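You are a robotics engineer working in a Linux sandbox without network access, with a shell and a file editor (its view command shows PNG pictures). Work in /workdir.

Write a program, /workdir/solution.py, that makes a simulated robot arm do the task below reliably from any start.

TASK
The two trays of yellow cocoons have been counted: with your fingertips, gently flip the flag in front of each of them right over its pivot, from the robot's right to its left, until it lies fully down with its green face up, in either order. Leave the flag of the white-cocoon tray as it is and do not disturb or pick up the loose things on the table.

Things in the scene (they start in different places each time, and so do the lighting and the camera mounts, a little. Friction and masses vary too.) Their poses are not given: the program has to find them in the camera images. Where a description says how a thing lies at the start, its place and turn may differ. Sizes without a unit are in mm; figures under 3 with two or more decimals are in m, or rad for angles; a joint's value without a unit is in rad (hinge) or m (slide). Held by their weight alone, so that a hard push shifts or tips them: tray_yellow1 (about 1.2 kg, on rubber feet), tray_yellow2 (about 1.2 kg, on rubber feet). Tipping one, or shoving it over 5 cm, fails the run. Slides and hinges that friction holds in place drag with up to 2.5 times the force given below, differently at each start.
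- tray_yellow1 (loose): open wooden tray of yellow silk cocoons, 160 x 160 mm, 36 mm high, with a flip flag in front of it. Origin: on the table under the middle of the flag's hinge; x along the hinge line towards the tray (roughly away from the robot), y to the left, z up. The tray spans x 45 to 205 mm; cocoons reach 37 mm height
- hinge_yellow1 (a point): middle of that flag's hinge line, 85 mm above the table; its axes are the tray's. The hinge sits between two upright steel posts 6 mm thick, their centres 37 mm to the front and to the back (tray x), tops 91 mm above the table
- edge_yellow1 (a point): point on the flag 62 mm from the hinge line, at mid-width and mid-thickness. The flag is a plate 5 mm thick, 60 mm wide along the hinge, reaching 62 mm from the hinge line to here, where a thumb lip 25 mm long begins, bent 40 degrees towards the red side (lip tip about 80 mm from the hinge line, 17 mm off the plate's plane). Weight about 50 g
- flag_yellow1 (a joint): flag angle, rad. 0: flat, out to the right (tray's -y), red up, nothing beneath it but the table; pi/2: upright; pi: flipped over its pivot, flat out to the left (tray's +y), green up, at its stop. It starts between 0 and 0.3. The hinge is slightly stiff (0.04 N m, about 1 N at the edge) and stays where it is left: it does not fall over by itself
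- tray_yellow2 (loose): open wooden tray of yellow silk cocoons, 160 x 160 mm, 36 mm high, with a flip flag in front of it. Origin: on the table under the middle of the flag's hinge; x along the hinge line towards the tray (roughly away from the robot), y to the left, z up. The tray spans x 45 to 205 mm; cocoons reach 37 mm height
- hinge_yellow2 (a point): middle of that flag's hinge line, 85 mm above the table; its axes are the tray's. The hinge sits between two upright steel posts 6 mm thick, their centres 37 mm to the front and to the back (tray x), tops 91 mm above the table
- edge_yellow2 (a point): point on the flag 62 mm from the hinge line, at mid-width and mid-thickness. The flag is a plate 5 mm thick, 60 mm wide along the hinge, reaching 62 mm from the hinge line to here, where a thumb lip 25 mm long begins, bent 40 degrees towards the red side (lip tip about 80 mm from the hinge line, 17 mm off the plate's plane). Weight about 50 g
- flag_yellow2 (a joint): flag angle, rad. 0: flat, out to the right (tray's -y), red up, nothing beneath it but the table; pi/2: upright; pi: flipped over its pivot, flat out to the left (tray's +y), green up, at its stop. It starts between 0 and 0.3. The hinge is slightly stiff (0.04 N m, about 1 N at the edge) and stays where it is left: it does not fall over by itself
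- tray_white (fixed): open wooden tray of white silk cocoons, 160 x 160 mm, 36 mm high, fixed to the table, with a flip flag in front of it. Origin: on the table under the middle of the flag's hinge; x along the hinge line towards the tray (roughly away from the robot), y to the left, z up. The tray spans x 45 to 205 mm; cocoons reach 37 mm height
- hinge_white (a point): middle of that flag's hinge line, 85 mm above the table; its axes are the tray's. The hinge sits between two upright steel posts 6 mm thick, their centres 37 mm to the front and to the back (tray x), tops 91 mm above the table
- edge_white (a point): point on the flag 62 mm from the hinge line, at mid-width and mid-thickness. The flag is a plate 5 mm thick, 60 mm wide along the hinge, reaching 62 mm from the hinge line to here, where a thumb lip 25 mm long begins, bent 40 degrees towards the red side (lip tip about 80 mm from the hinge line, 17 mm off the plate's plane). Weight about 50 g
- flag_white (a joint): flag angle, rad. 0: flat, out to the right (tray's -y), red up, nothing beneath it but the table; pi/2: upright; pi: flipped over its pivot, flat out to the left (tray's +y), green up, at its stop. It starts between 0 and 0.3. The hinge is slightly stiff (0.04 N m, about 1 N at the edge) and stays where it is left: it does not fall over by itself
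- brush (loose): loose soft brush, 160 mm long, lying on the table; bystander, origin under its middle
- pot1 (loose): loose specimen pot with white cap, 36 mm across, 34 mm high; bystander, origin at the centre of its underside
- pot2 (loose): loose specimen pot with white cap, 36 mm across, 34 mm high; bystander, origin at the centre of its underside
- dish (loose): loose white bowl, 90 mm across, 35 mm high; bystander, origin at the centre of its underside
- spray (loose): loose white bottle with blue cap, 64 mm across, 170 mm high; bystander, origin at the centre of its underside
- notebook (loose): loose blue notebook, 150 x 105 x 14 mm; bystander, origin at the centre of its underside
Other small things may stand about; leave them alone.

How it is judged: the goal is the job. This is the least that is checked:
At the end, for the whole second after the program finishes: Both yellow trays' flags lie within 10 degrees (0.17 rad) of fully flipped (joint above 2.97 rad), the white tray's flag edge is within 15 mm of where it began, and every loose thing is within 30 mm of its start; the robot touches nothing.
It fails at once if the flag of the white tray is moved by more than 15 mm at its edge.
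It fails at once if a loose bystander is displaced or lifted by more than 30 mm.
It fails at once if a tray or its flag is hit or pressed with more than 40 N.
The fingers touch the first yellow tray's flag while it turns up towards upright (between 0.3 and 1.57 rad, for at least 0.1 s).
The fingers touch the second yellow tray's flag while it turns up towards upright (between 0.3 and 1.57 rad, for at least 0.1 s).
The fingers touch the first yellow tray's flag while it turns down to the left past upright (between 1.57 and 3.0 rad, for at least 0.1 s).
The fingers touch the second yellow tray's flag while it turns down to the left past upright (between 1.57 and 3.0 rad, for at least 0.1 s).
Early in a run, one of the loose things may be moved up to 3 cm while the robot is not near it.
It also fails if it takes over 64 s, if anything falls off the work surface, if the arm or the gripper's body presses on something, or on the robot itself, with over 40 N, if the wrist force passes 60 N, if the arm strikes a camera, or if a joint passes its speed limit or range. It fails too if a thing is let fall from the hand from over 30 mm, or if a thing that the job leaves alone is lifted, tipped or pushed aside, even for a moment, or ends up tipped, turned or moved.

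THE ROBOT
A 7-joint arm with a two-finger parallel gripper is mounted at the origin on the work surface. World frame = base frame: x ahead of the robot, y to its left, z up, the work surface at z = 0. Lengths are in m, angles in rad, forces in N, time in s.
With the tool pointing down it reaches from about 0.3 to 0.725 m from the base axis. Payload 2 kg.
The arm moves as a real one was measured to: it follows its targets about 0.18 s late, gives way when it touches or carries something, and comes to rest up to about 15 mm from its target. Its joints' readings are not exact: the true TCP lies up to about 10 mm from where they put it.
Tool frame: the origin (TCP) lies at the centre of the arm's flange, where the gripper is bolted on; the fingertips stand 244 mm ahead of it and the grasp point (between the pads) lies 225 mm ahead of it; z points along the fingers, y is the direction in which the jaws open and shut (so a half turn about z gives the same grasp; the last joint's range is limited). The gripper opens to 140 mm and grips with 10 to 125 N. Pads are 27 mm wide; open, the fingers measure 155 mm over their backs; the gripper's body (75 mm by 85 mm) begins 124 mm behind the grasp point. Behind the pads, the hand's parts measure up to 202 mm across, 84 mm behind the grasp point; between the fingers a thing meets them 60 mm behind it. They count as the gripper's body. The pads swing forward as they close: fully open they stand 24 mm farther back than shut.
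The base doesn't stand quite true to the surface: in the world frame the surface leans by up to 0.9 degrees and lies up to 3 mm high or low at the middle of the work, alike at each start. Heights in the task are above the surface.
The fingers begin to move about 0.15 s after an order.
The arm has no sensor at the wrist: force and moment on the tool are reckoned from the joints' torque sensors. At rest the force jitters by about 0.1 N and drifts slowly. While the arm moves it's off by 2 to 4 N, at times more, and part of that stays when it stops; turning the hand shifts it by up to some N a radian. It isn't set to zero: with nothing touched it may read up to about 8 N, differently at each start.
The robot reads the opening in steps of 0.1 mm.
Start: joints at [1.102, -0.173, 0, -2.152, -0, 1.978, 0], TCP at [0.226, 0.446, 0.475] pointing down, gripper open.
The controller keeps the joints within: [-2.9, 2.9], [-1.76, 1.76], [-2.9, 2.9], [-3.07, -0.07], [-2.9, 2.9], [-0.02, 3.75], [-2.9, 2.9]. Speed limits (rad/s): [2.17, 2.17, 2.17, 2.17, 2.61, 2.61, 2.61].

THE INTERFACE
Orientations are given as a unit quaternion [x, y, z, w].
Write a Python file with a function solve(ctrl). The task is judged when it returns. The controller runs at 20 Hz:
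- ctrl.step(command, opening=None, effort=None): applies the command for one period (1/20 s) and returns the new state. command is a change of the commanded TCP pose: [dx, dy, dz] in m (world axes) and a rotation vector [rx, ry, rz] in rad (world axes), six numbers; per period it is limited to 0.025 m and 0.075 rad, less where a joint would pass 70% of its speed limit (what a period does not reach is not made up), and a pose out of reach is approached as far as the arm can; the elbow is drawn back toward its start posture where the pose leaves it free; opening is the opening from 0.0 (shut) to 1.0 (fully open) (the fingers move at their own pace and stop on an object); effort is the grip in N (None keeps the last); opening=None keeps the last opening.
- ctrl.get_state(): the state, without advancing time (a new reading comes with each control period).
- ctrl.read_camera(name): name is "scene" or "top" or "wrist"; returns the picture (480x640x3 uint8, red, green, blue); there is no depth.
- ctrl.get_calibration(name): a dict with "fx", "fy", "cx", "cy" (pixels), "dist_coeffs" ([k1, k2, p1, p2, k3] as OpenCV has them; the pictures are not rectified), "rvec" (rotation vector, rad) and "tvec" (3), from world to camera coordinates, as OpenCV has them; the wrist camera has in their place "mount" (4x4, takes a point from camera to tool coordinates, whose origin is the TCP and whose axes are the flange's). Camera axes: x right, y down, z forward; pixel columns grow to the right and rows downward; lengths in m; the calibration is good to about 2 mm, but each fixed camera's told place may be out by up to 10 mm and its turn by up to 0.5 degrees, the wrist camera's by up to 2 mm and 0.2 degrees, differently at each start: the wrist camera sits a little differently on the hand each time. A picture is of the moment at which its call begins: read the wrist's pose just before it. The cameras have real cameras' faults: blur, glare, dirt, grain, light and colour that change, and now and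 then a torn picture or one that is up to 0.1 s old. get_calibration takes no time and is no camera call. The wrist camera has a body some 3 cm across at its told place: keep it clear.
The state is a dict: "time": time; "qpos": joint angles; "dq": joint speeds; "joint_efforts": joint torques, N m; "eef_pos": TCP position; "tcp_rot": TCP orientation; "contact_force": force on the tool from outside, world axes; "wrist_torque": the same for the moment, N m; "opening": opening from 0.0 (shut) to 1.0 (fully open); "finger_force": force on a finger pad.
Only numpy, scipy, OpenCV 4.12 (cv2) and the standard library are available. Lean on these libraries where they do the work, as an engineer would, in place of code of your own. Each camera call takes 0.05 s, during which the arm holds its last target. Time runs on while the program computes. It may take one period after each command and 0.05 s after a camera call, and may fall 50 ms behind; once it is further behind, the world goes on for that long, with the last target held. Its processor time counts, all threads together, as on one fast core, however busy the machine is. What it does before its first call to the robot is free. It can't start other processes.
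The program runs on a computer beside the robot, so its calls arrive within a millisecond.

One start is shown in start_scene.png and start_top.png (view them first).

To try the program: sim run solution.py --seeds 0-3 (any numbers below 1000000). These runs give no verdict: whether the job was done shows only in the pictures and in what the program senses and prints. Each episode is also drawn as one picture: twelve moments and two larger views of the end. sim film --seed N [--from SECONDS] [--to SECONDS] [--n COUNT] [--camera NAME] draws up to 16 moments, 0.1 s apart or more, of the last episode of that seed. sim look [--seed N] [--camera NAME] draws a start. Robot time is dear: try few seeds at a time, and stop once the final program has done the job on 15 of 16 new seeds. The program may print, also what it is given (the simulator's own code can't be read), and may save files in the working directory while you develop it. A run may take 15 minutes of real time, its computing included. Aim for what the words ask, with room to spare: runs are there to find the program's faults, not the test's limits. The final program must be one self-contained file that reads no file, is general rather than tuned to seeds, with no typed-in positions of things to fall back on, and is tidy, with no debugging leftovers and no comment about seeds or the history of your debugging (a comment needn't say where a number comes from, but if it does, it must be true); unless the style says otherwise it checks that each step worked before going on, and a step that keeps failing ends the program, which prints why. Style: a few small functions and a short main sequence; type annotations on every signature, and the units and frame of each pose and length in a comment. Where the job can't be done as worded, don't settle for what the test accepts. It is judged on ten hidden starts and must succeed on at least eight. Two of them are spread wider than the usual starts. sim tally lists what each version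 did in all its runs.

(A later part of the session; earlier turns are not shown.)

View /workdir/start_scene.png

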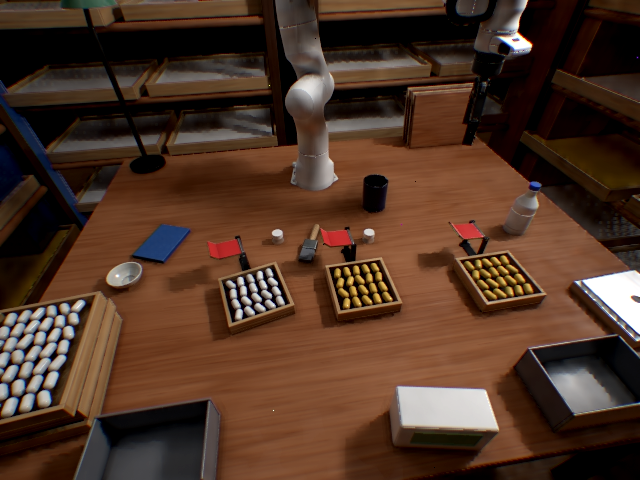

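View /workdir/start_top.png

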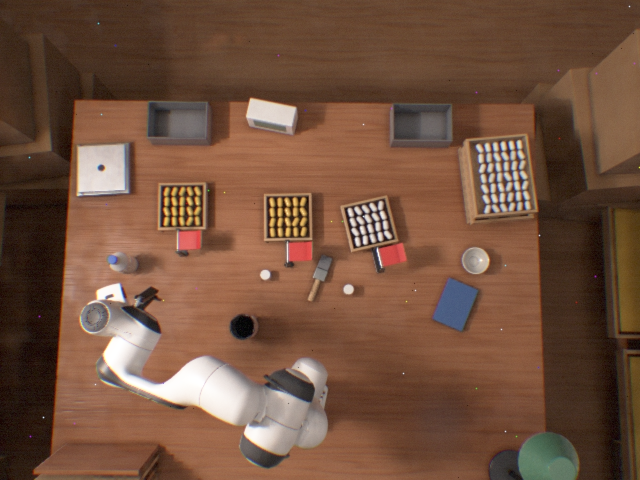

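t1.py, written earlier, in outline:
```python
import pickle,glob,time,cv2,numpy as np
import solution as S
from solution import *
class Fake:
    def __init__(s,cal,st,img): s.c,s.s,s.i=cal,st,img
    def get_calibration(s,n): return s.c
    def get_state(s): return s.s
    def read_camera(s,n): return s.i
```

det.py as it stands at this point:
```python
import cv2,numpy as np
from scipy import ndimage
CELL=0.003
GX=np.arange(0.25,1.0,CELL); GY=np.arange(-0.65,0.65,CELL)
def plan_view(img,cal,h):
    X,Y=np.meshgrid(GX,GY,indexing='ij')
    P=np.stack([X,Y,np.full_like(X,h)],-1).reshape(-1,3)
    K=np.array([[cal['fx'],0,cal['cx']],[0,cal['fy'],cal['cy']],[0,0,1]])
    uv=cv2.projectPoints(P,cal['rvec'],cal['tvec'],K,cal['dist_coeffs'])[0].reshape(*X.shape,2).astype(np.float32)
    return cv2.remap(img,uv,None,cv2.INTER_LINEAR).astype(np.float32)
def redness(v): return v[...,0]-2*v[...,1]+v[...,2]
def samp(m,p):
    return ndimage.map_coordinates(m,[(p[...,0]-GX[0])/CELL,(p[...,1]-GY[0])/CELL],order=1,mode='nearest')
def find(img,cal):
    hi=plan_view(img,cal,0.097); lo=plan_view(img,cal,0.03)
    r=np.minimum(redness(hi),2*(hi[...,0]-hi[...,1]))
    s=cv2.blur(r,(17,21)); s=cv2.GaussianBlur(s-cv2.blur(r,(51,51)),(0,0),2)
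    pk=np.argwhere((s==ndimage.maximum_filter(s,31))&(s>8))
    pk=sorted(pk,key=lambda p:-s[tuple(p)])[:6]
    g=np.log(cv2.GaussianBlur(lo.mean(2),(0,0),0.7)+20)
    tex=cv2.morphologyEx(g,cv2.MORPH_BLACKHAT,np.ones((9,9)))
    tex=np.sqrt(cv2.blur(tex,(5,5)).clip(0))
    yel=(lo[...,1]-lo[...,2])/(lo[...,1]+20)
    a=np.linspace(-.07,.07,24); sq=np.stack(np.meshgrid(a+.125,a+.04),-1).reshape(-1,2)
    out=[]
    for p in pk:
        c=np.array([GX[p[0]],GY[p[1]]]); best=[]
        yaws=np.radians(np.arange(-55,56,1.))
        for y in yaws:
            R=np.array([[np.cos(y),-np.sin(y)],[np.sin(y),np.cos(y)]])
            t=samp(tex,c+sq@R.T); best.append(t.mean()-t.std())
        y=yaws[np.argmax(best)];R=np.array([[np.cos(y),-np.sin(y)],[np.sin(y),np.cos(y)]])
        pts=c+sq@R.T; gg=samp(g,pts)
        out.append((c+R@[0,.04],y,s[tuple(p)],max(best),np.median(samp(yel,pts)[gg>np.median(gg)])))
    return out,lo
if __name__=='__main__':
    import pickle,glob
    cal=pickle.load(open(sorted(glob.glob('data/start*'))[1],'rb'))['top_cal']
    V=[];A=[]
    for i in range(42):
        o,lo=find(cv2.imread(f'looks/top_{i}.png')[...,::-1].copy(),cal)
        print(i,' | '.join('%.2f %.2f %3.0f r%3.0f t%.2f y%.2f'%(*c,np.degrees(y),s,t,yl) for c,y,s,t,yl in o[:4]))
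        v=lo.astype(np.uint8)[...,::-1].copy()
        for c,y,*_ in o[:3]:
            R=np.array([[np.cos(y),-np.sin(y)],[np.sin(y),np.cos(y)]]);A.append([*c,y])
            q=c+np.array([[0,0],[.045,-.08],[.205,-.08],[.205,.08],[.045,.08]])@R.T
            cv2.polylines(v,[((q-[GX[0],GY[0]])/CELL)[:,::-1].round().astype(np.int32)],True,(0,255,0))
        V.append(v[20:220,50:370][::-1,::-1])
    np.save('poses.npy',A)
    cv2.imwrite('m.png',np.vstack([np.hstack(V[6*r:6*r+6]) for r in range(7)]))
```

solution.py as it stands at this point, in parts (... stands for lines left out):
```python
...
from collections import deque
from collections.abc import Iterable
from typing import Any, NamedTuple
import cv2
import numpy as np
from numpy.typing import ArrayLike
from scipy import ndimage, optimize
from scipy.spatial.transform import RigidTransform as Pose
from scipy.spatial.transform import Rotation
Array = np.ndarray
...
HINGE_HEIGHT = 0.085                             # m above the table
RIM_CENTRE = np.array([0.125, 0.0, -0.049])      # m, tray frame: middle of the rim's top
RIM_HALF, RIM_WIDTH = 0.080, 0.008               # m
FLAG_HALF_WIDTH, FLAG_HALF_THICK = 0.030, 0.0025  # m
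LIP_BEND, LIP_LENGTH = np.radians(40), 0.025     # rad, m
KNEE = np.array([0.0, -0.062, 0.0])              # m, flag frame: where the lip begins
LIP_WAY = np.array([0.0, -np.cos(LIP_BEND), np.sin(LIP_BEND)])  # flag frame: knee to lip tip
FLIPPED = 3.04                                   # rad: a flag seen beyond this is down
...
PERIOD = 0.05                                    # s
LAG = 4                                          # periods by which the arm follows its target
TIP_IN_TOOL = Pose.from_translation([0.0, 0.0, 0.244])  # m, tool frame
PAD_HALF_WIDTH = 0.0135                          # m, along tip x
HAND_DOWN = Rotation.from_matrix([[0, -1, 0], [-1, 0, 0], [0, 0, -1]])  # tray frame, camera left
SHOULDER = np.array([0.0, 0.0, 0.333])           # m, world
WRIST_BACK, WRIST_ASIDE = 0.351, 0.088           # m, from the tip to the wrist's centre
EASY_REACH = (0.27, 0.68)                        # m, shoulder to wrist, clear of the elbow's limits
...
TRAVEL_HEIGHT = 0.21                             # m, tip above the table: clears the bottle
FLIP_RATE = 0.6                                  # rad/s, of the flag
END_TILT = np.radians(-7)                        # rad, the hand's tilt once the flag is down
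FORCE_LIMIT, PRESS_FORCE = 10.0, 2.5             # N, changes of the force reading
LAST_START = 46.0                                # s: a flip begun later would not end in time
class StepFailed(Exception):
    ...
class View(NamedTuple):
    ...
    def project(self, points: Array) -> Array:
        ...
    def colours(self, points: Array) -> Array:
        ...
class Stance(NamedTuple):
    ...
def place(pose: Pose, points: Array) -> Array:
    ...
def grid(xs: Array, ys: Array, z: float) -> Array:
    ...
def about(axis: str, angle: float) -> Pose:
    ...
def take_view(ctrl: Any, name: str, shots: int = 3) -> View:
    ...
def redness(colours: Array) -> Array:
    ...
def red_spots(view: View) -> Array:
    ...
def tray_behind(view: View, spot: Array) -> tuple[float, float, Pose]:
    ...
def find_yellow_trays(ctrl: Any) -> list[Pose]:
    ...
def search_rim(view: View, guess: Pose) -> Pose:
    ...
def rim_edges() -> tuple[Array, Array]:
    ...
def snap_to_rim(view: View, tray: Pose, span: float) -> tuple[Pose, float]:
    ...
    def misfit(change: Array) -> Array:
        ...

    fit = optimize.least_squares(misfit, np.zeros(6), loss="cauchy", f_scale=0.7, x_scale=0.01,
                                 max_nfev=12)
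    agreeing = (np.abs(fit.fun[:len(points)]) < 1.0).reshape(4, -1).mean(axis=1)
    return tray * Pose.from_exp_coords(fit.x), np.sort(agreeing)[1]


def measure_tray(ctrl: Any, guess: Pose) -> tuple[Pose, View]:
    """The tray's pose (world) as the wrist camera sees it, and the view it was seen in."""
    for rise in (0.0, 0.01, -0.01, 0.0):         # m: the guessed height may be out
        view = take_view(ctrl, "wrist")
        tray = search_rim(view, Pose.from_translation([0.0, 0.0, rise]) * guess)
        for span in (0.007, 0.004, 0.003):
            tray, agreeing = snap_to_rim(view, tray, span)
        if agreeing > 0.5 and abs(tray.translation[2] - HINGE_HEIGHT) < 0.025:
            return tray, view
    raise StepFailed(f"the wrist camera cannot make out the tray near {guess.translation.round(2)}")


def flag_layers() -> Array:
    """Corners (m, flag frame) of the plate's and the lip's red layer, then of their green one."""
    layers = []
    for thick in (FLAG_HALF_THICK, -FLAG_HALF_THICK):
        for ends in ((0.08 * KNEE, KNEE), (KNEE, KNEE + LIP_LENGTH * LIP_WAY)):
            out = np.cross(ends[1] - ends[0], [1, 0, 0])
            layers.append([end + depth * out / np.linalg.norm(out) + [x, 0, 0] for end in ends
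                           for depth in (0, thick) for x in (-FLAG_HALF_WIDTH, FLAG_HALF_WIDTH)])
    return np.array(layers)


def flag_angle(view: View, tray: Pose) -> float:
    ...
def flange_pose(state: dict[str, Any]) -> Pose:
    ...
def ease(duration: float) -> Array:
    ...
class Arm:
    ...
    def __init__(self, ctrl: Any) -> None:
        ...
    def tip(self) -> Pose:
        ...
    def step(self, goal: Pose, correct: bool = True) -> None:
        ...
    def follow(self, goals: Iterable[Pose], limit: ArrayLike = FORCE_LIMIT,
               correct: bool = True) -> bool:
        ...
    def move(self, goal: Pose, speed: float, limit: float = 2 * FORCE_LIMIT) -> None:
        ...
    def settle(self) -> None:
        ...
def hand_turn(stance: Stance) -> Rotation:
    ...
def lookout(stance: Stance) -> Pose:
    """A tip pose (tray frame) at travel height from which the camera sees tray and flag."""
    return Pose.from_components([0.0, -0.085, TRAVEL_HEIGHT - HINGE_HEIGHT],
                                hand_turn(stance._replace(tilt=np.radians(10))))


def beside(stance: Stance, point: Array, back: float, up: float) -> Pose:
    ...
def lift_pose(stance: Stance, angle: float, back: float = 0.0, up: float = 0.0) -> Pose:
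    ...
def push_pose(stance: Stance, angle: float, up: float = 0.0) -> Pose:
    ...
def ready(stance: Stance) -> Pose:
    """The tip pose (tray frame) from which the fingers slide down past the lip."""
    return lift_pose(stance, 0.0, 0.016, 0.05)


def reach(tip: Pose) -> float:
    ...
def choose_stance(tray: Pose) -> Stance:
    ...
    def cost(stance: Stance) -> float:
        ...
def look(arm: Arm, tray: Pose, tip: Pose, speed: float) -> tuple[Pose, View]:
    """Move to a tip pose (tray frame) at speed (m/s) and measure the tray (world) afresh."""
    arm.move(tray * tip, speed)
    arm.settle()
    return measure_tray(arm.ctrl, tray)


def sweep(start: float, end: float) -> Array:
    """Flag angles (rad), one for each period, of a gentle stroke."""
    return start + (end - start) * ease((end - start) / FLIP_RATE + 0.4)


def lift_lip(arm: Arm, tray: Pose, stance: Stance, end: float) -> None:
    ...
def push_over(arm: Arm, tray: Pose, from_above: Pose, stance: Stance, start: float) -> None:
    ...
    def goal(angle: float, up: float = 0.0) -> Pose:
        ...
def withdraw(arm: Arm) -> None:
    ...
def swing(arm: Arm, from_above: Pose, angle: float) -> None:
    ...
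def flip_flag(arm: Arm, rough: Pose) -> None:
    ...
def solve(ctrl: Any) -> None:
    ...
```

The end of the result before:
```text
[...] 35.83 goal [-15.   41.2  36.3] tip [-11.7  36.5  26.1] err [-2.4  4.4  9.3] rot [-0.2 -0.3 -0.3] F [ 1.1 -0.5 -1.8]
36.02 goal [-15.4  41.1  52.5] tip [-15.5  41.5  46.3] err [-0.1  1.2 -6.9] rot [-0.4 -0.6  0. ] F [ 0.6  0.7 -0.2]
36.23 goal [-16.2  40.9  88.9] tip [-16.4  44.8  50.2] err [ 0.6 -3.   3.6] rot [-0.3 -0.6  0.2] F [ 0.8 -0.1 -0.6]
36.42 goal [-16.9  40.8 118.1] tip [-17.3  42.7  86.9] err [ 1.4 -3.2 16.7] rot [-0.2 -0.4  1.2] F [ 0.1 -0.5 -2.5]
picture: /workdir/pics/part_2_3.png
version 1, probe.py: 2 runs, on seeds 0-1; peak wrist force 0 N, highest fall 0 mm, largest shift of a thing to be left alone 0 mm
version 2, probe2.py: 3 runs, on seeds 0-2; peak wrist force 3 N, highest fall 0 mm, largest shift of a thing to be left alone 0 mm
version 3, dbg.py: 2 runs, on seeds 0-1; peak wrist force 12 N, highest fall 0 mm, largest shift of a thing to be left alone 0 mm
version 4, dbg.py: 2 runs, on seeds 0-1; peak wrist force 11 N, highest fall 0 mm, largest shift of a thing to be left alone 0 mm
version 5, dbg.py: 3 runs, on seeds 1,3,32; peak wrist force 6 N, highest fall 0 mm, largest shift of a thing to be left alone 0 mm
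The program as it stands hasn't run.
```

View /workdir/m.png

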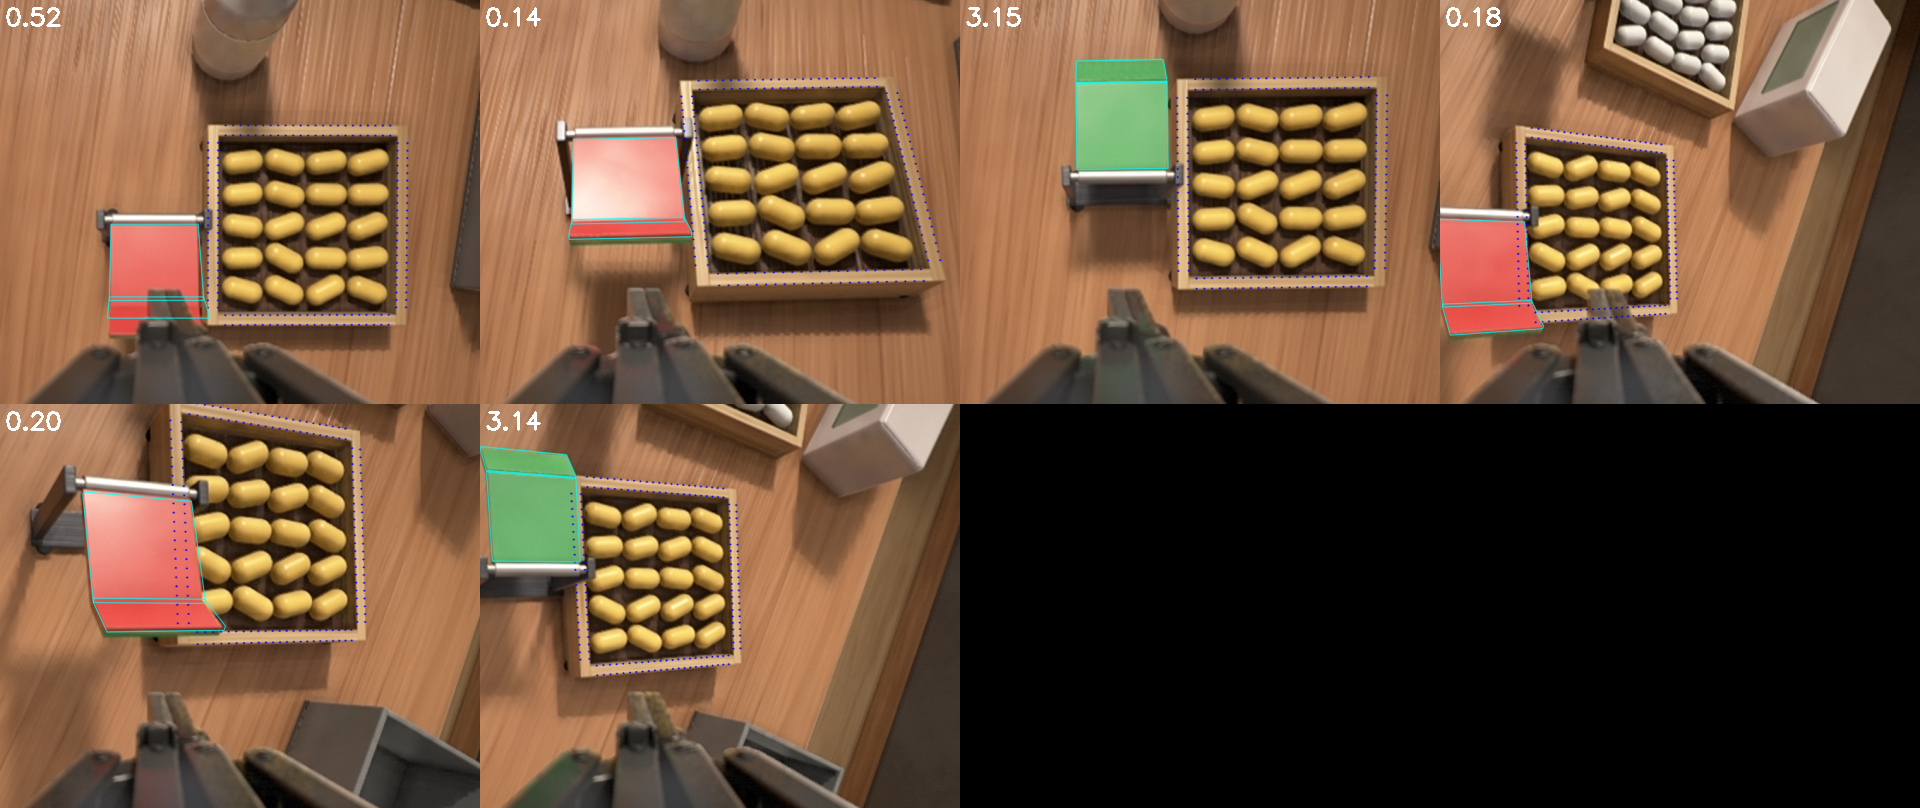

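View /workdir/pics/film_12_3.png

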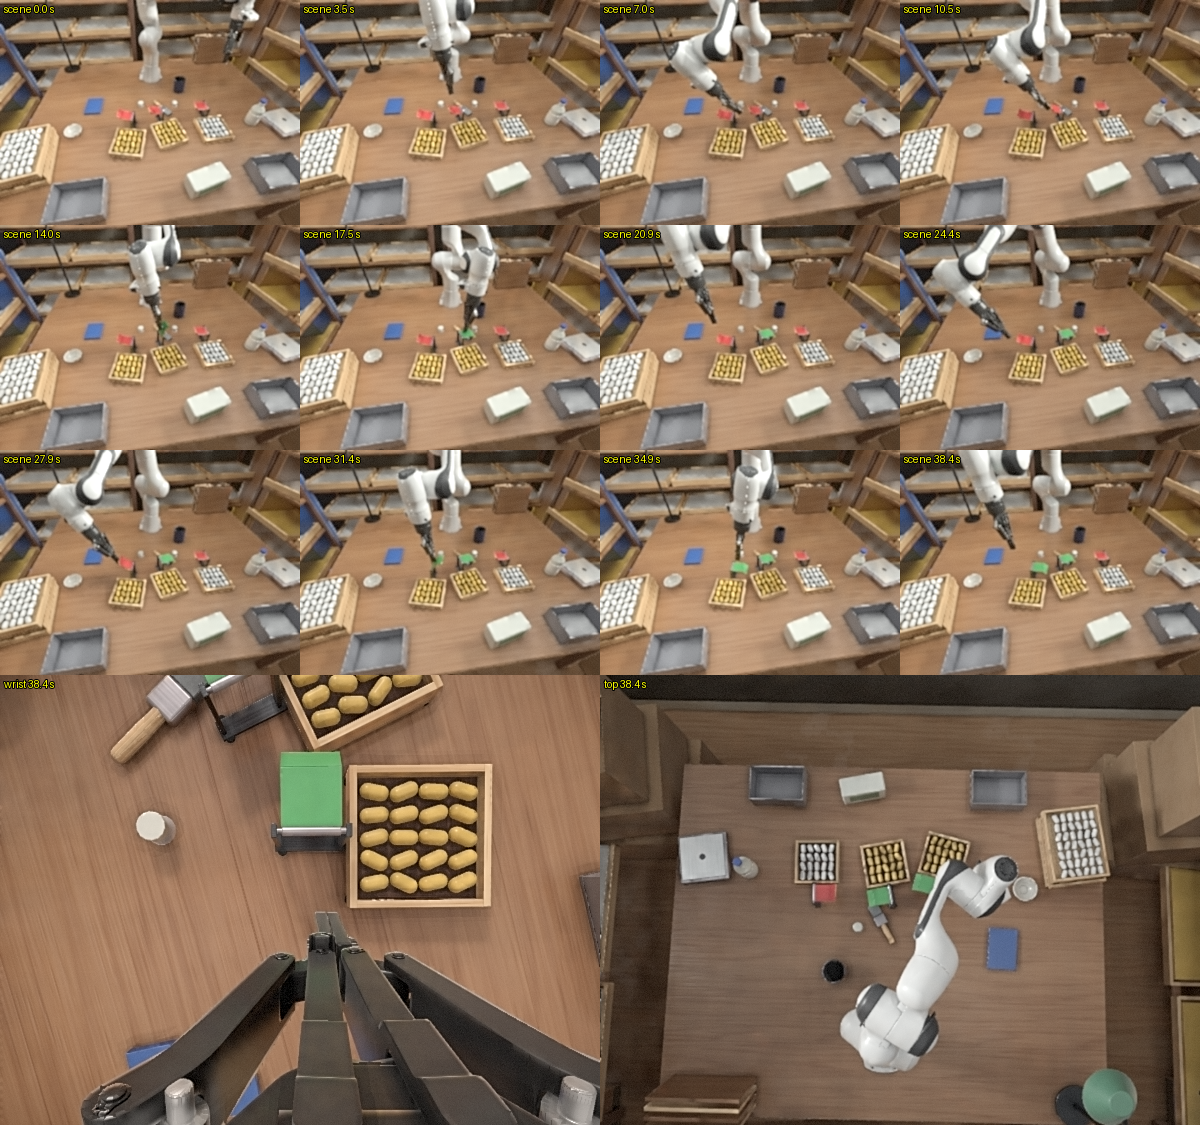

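```bash
cd /workdir; python3 - <<'E'
s=open('solution.py').read()
i=s.index("def measure_tray(");j=s.index("def flag_layers(")
s=s[:i]+'''def measure_tray(view: View, guess: Pose) -> Pose | None:
    """The tray's pose (world) in a wrist view, or None if its rim cannot be made out."""
    for rise in (0.0, 0.01, -0.01):              # m: the guessed height may be out
        tray = search_rim(view, Pose.from_translation([0.0, 0.0, rise]) * guess)
        for span in (0.007, 0.004, 0.003):
            tray, agreeing = snap_to_rim(view, tray, span)
        if agreeing > 0.5 and abs(tray.translation[2] - HINGE_HEIGHT) < 0.025:
            return tray
    return None


'''+s[j:]
i=s.index("def look(");j=s.index("def sweep(")
s=s[:i]+'''def look(arm: Arm, guess: Pose, tip: Pose, speed: float) -> tuple[Pose, View]:
    """Move to a tip pose (tray frame) at speed (m/s) and measure the tray (world) afresh,
    from farther back if glare or the fingers hide it."""
    for back in (0.0, 0.03, 0.06):               # m, along the fingers
        arm.move(guess * tip * Pose.from_translation([0.0, 0.0, -back]), speed)
        arm.settle()
        view = take_view(arm.ctrl, "wrist")
        tray = measure_tray(view, guess)
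        if tray is not None:
            return tray, view
    raise StepFailed(f"the wrist camera cannot make out the tray near {guess.translation.round(2)}")


'''+s[j:]
s=s.replace("[0.0, -0.085, TRAVEL","[0.0, -0.105, TRAVEL")
s=s.replace('''from which the fingers slide down past the lip."""
    return lift_pose(stance, 0.0, 0.016, 0.05)''','''from which the fingers slide down past the lip. It lies higher
    for an upright hand, which keeps the whole tray in the picture."""
    return lift_pose(stance, 0.0, 0.016, 0.11 - 0.11 * stance.tilt)''')
open('solution.py','w').write(s)
w=open('wrap.txt').read()
i=w.index("def _m(");j=w.index("def _w(")
w=w[:i]+'''def _m(v,g):
    t=_meas(v,g)
    _L['views'].append((v.image.astype(np.uint8),v.matrix,v.distortion,v.camera.as_matrix(),(g if t is None else t).as_matrix(),g.as_matrix()))
    if t is None: print('NO FIT');return t
    d=g.inv()*t
    print('t=%.1f'%_L['steps'][-1][1]['time'],'moved',(d.translation*1000).round(1),np.degrees(d.rotation.as_rotvec()).round(1),'z %.1f'%(t.translation[2]*1000));return t
'''+w[j:]
open('wrap.txt','w').write(w)
E
for s in $(seq 0 23); do f=$(sim look --seed $s --camera scene | awk '{print $2}'); mv $f looks/scene_$s.png; done
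cat > t3.py <<'E'
import pickle,glob,numpy as np,cv2,time
from solution import *
from t1 import Fake
np.set_printoptions(precision=2,suppress=True,linewidth=170)
d=pickle.load(open(sorted(glob.glob('data/start*'))[1],'rb'))
for tilt in (5,15,30):
  for lean in (0,30):
    s=Stance(np.radians(tilt),np.radians(lean),0)
    for p in (lookout(s),ready(s)):
        c=d['wrist_cal'];v=View(None,np.array([[c['fx'],0,c['cx']],[0,c['fy'],c['cy']],[0,0,1]]),c['dist_coeffs'],(p*TIP_IN_TOOL.inv()*Pose.from_matrix(c['mount'])).inv())
        u=v.project(rim_edges()[0]);print(tilt,lean,u.min(0).round(),u.max(0).round(),end=' | ')
    print()
for name,n in (('top',42),('scene',24)):
  for i in range(n):
    v=take_view(Fake(d[name+'_cal'],None,cv2.imread(f'looks/{name}_{i}.png')[...,::-1].copy()),name);t0=time.process_time()
    f=sorted((tray_behind(v,s) for s in red_spots(v)),key=lambda t:-t[0])
    print(name,i,' | '.join('%.2f %.2f %3.0f t%.2f y%.2f'%(*t.translation[:2],np.degrees(t.rotation.as_rotvec()[2]),a,b) for a,b,t in sorted(f[:3],key=lambda t:-t[2].translation[1])+f[3:4]),'%.2fs'%(time.process_time()-t0))
E
OMP_NUM_THREADS=1 python3 t3.py
```

```text
5 0 [381.  70.] [535. 226.] | 5 0 [388.  17.] [571. 199.] | 
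5 30 [277.  71.] [406. 224.] | 5 30 [300.  20.] [432. 197.] | 
15 0 [381.  70.] [535. 226.] | 15 0 [389.  38.] [571. 214.] | 
15 30 [277.  71.] [406. 224.] | 15 30 [298.  41.] [444. 211.] | 
30 0 [381.  70.] [535. 226.] | 30 0 [388.  76.] [592. 239.] | 
30 30 [277.  71.] [406. 224.] | 30 30 [297.  77.] [465. 235.] | 
top 0 0.56 0.27   3 t0.45 y0.01 | 0.53 0.08  -6 t0.32 y0.27 | 0.47 -0.34 -18 t0.45 y0.39 | 0.72 0.10  48 t0.08 y0.19 0.16s
top 1 0.51 0.29 -12 t0.46 y0.00 | 0.43 -0.01  33 t0.48 y0.35 | 0.42 -0.27   9 t0.46 y0.37 | 0.31 -0.35  18 t0.08 y0.15 0.16s
top 2 0.41 0.35 -21 t0.45 y0.40 | 0.54 -0.01  -9 t0.48 y0.40 | 0.50 -0.24   0 t0.50 y0.04 | 0.26 -0.48  48 t0.11 y0.26 0.16s
top 3 0.51 0.23  -3 t0.44 y0.01 | 0.50 -0.04   9 t0.46 y0.36 | 0.53 -0.20 -18 t0.46 y0.38 | 0.60 -0.11  54 t0.23 y0.20 0.16s
top 4 0.56 0.34 -24 t0.41 y0.39 | 0.66 0.07 -12 t0.43 y0.39 | 0.56 -0.29   9 t0.45 y0.04 | 0.36 -0.45 -21 t0.08 y0.05 0.16s
top 5 0.54 0.34  15 t0.40 y0.24 | 0.53 -0.01  21 t0.45 y-0.04 | 0.45 -0.24   0 t0.49 y0.32 | 0.22 -0.35  51 t0.06 y0.11 0.16s
top 6 0.55 0.20 -12 t0.45 y0.38 | 0.57 -0.04   6 t0.48 y-0.00 | 0.48 -0.32  15 t0.46 y0.38 | 0.38 -0.34  -3 t0.11 y0.17 0.16s
top 7 0.59 0.38  -6 t0.46 y0.04 | 0.42 0.11   9 t0.49 y0.39 | 0.56 -0.35 -18 t0.47 y0.43 | 0.44 -0.49 -54 t0.12 y0.19 0.16s
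top 8 0.52 0.19   6 t0.46 y0.38 | 0.61 0.00 -24 t0.48 y0.01 | 0.43 -0.33   9 t0.47 y0.39 | 0.24 -0.44  12 t0.07 y0.04 0.14s
top 9 0.61 0.17 -36 t0.38 y0.00 | 0.49 -0.04 -12 t0.44 y0.33 | 0.43 -0.35  15 t0.44 y0.37 | 0.57 -0.16  54 t0.32 y0.28 0.16s
top 10 0.67 0.28 -24 t0.46 y-0.00 | 0.51 0.05  -9 t0.49 y0.37 | 0.61 -0.17  -6 t0.49 y0.38 | 0.75 -0.05 -54 t0.07 y0.18 0.16s
top 11 0.46 0.26  -6 t0.28 y0.00 | 0.63 0.01  21 t0.30 y0.15 | 0.57 -0.35   0 t0.33 y0.24 | 0.35 -0.50 -54 t0.04 y0.15 0.16s
top 12 0.54 0.28   9 t0.44 y0.01 | 0.56 0.02  -9 t0.50 y0.37 | 0.58 -0.26  -9 t0.49 y0.38 | 0.68 -0.14  54 t0.11 y0.25 0.16s
top 13 0.58 0.26  12 t0.45 y0.01 | 0.49 0.05  -3 t0.48 y0.30 | 0.56 -0.19   0 t0.49 y0.35 | 0.37 -0.47  15 t0.10 y0.16 0.16s
top 14 0.60 0.31   9 t0.42 y0.01 | 0.62 0.01   6 t0.49 y0.35 | 0.48 -0.21  15 t0.46 y0.37 | 0.41 -0.47 -48 t0.08 y0.15 0.16s
top 15 0.52 0.21 -21 t0.50 y0.36 | 0.59 -0.05   0 t0.51 y0.02 | 0.44 -0.20 -27 t0.51 y0.38 | 0.42 -0.46 -45 t0.08 y0.19 0.16s
top 16 0.57 0.27   6 t0.46 y0.04 | 0.50 0.02  -6 t0.50 y0.37 | 0.46 -0.25  24 t0.47 y0.40 | 0.42 -0.41  -9 t0.10 y0.22 0.16s
top 17 0.46 0.15   3 t0.48 y0.38 | 0.49 -0.09  12 t0.49 y-0.01 | 0.58 -0.34  -3 t0.47 y0.40 | 0.22 -0.36  39 t0.07 y0.16 0.15s
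top 18 0.58 0.23  -6 t0.45 y0.28 | 0.62 0.01   0 t0.40 y-0.00 | 0.56 -0.27  18 t0.45 y0.36 | 0.25 -0.36   0 t0.07 y0.19 0.16s
top 19 0.53 0.27  15 t0.50 y0.01 | 0.54 -0.08 -12 t0.50 y0.37 | 0.46 -0.33  -6 t0.48 y0.38 | 0.35 -0.30 -21 t0.07 y0.19 0.16s
top 20 0.44 0.29 -15 t0.47 y0.33 | 0.55 -0.04   3 t0.48 y-0.04 | 0.51 -0.33   3 t0.49 y0.36 | 0.43 -0.46 -33 t0.08 y-0.05 0.16s
top 21 0.52 0.18   0 t0.49 y0.39 | 0.53 -0.01  -3 t0.52 y0.01 | 0.51 -0.19 -27 t0.49 y0.41 | 0.42 -0.43 -18 t0.08 y0.22 0.16s
top 22 0.52 0.32  21 t0.47 y0.40 | 0.56 -0.02 -15 t0.47 y0.01 | 0.45 -0.36   0 t0.46 y0.40 | 0.65 0.51 -54 t0.11 y0.20 0.16s
top 23 0.59 0.32  -6 t0.45 y0.40 | 0.48 -0.09  -6 t0.49 y0.41 | 0.59 -0.30  -9 t0.42 y0.05 | 0.26 -0.35 -18 t0.08 y0.22 0.11s
top 24 0.47 0.32  -9 t0.50 y0.43 | 0.63 0.04   0 t0.51 y0.43 | 0.58 -0.26 -18 t0.50 y0.09 | 0.24 -0.39  54 t0.09 y0.28 0.17s
top 25 0.51 0.27  -9 t0.49 y0.32 | 0.70 0.07   3 t0.49 y0.33 | 0.58 -0.25  -6 t0.50 y-0.01 | 0.24 -0.36   9 t0.09 y0.16 0.16s
top 26 0.55 0.27   0 t0.50 y-0.03 | 0.70 0.01 -15 t0.49 y0.33 | 0.54 -0.35 -33 t0.47 y0.35 | 0.40 -0.44 -30 t0.09 y-0.06 0.16s
top 27 0.49 0.24  -6 t0.43 y0.40 | 0.60 -0.01 -18 t0.48 y0.04 | 0.53 -0.35  18 t0.46 y0.41 | 0.44 -0.44 -45 t0.08 y0.21 0.16s
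top 28 0.48 0.32   3 t0.42 y0.35 | 0.42 0.08  15 t0.46 y0.03 | 0.60 -0.23  18 t0.44 y0.35 | 0.28 -0.47 -51 t0.08 y0.22 0.16s
top 29 0.49 0.35  -6 t0.45 y0.44 | 0.38 0.06  18 t0.51 y0.10 | 0.40 -0.27   0 t0.48 y0.45 | 0.26 -0.24 -21 t0.07 y0.12 0.11s
top 30 0.44 0.31  12 t0.48 y0.37 | 0.56 0.06  -3 t0.51 y-0.01 | 0.53 -0.28 -12 t0.51 y0.37 | 0.41 -0.50 -33 t0.08 y0.21 0.16s
top 31 0.57 0.30   0 t0.47 y0.00 | 0.51 0.02 -12 t0.47 y0.34 | 0.56 -0.24  12 t0.47 y0.35 | 0.26 -0.31  -9 t0.12 y0.10 0.16s
top 32 0.57 0.33   9 t0.46 y0.34 | 0.61 -0.00  18 t0.48 y0.03 | 0.64 -0.27  30 t0.43 y0.34 | 0.40 -0.53 -45 t0.08 y0.17 0.16s
top 33 0.52 0.24   0 t0.51 y0.04 | 0.60 0.03  -9 t0.48 y0.40 | 0.48 -0.34   6 t0.49 y0.41 | 0.76 0.13 -54 t0.08 y0.24 0.16s
top 34 0.39 0.27  -3 t0.47 y0.45 | 0.53 0.01  -3 t0.48 y0.10 | 0.42 -0.20   3 t0.46 y0.44 | 0.48 0.38  54 t0.06 y0.27 0.16s
top 35 0.42 0.29  18 t0.48 y0.32 | 0.48 0.08   3 t0.53 y0.34 | 0.57 -0.27 -24 t0.49 y0.00 | 0.27 -0.35 -24 t0.08 y0.18 0.16s
top 36 0.51 0.21   0 t0.44 y0.31 | 0.60 -0.04  -9 t0.49 y0.36 | 0.50 -0.28  12 t0.46 y0.02 | 0.40 -0.30  -6 t0.09 y0.01 0.15s
top 37 0.54 0.22 -21 t0.40 y0.35 | 0.45 -0.02 -27 t0.44 y0.35 | 0.49 -0.30  -6 t0.46 y-0.01 | 0.37 -0.33   0 t0.06 y0.01 0.15s
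top 38 0.51 0.32 -12 t0.51 y0.38 | 0.61 -0.08   0 t0.44 y0.02 | 0.54 -0.27   3 t0.50 y0.40 | 0.22 -0.45  45 t0.07 y0.24 0.15s
top 39 0.57 0.31   0 t0.49 y0.36 | 0.50 0.05  -9 t0.36 y0.24 | 0.59 -0.27   3 t0.34 y-0.02 | 0.42 -0.45 -45 t0.07 y-0.01 0.16s
top 40 0.50 0.25 -12 t0.43 y0.40 | 0.56 0.01   3 t0.47 y0.39 | 0.57 -0.27   3 t0.47 y0.02 | 0.57 0.13  54 t0.37 y0.38 0.15s
top 41 0.51 0.39  -9 t0.44 y0.31 | 0.60 -0.02  12 t0.47 y-0.01 | 0.44 -0.24  12 t0.45 y0.31 | 0.36 -0.46 -33 t0.08 y0.14 0.16s
scene 0 0.54 0.28   3 t0.43 y0.01 | 0.51 0.08  -3 t0.52 y0.45 | 0.46 -0.34 -21 t0.45 y0.46 | 0.57 -0.44  54 t0.19 y0.32 0.16s
scene 1 0.49 0.31  -9 t0.44 y0.00 | 0.41 -0.01  30 t0.42 y0.46 | 0.42 -0.28   9 t0.48 y0.51 | 0.63 0.14  54 t0.09 y0.23 0.16s
scene 2 0.35 0.39 -21 t0.46 y0.52 | 0.50 0.02  -6 t0.52 y0.50 | 0.47 -0.23   3 t0.48 y0.01 | 0.71 -0.57 -48 t0.16 y0.35 0.15s
scene 3 0.45 0.29   3 t0.40 y0.00 | 0.45 0.01   9 t0.47 y0.46 | 0.48 -0.16 -12 t0.48 y0.44 | 0.40 -0.28 -48 t0.07 y0.28 0.16s
scene 4 0.55 0.36 -24 t0.50 y0.45 | 0.65 0.08  -6 t0.51 y0.42 | 0.58 -0.29  12 t0.52 y0.01 | 0.52 -0.44 -54 t0.10 y0.24 0.16s
scene 5 0.52 0.35  18 t0.50 y0.51 | 0.50 0.00  18 t0.52 y0.03 | 0.42 -0.24   3 t0.51 y0.53 | 0.63 0.47  54 t0.12 y0.33 0.15s
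scene 6 0.53 0.20  -9 t0.49 y0.37 | 0.57 -0.05  12 t0.54 y0.04 | 0.49 -0.34  18 t0.54 y0.47 | 0.39 -0.26 -18 t0.14 y0.30 0.15s
scene 7 0.52 0.48   0 t0.47 y-0.01 | 0.37 0.16  12 t0.53 y0.39 | 0.56 -0.31 -15 t0.53 y0.47 | 0.49 -0.45  30 t0.12 y0.25 0.15s
scene 8 0.51 0.20  12 t0.43 y0.40 | 0.61 0.01 -21 t0.42 y0.00 | 0.44 -0.32   9 t0.39 y0.37 | 0.74 -0.57 -51 t0.18 y0.13 0.15s
scene 9 0.61 0.17 -36 t0.36 y0.01 | 0.47 -0.04 -12 t0.52 y0.49 | 0.41 -0.36  12 t0.49 y0.53 | 0.59 -0.17  51 t0.27 y0.35 0.16s
scene 10 0.58 0.31 -24 t0.52 y0.00 | 0.44 0.05  -6 t0.57 y0.47 | 0.56 -0.18   0 t0.58 y0.48 | 0.40 -0.47 -30 t0.09 y0.04 0.15s
scene 11 0.46 0.29  -6 t0.54 y0.04 | 0.63 0.03  21 t0.56 y0.49 | 0.57 -0.35   0 t0.53 y0.52 | 0.43 -0.30  27 t0.10 y0.35 0.16s
scene 12 0.54 0.30   6 t0.35 y0.00 | 0.56 0.03 -12 t0.41 y0.34 | 0.57 -0.25  -9 t0.47 y0.44 | 0.61 0.63 -24 t0.11 y0.06 0.16s
scene 13 0.57 0.28  15 t0.42 y0.00 | 0.48 0.06   0 t0.50 y0.45 | 0.55 -0.18   3 t0.50 y0.46 | 0.47 -0.44  27 t0.06 y0.26 0.16s
scene 14 0.53 0.33   9 t0.36 y0.00 | 0.57 0.02   9 t0.51 y0.49 | 0.43 -0.22  18 t0.46 y0.50 | 0.37 -0.34  36 t0.13 y0.36 0.16s
scene 15 0.47 0.24 -21 t0.52 y0.44 | 0.56 -0.03   3 t0.54 y0.05 | 0.42 -0.19 -21 t0.49 y0.49 | 0.39 -0.36  30 t0.22 y0.32 0.16s
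scene 16 0.55 0.32   6 t0.41 y0.01 | 0.49 0.05  -6 t0.38 y0.22 | 0.46 -0.23  24 t0.41 y0.27 | 0.48 -0.38  54 t0.09 y0.18 0.16s
scene 17 0.44 0.17   6 t0.48 y0.40 | 0.48 -0.07  12 t0.50 y0.02 | 0.59 -0.31   0 t0.52 y0.50 | 0.81 -0.27  54 t0.09 y0.29 0.16s
scene 18 0.53 0.29  -3 t0.51 y0.46 | 0.59 0.05   6 t0.54 y0.08 | 0.53 -0.24  18 t0.55 y0.54 | 0.48 -0.38  42 t0.09 y0.36 0.16s
scene 19 0.53 0.28  15 t0.42 y0.00 | 0.54 -0.08 -12 t0.57 y0.46 | 0.47 -0.34  -6 t0.49 y0.47 | 0.64 -0.20  54 t0.33 y0.36 0.16s
scene 20 0.38 0.29 -12 t0.53 y0.52 | 0.52 -0.05   6 t0.63 y0.06 | 0.50 -0.35  12 t0.57 y0.54 | 0.41 -0.33  -9 t0.16 y0.31 0.16s
scene 21 0.48 0.17   0 t0.51 y0.31 | 0.51 -0.03   0 t0.59 y0.01 | 0.51 -0.21 -24 t0.50 y0.37 | 0.46 -0.49 -39 t0.08 y0.07 0.16s
scene 22 0.56 0.37  36 t0.36 y0.36 | 0.55 0.01 -15 t0.57 y0.05 | 0.44 -0.31  -3 t0.48 y0.46 | 0.64 0.26  54 t0.20 y0.25 0.16s
scene 23 0.60 0.35  -3 t0.60 y0.53 | 0.48 -0.06  -9 t0.56 y0.56 | 0.59 -0.28  -9 t0.61 y0.16 | 0.85 0.30  -6 t0.09 y0.34 0.16s
```

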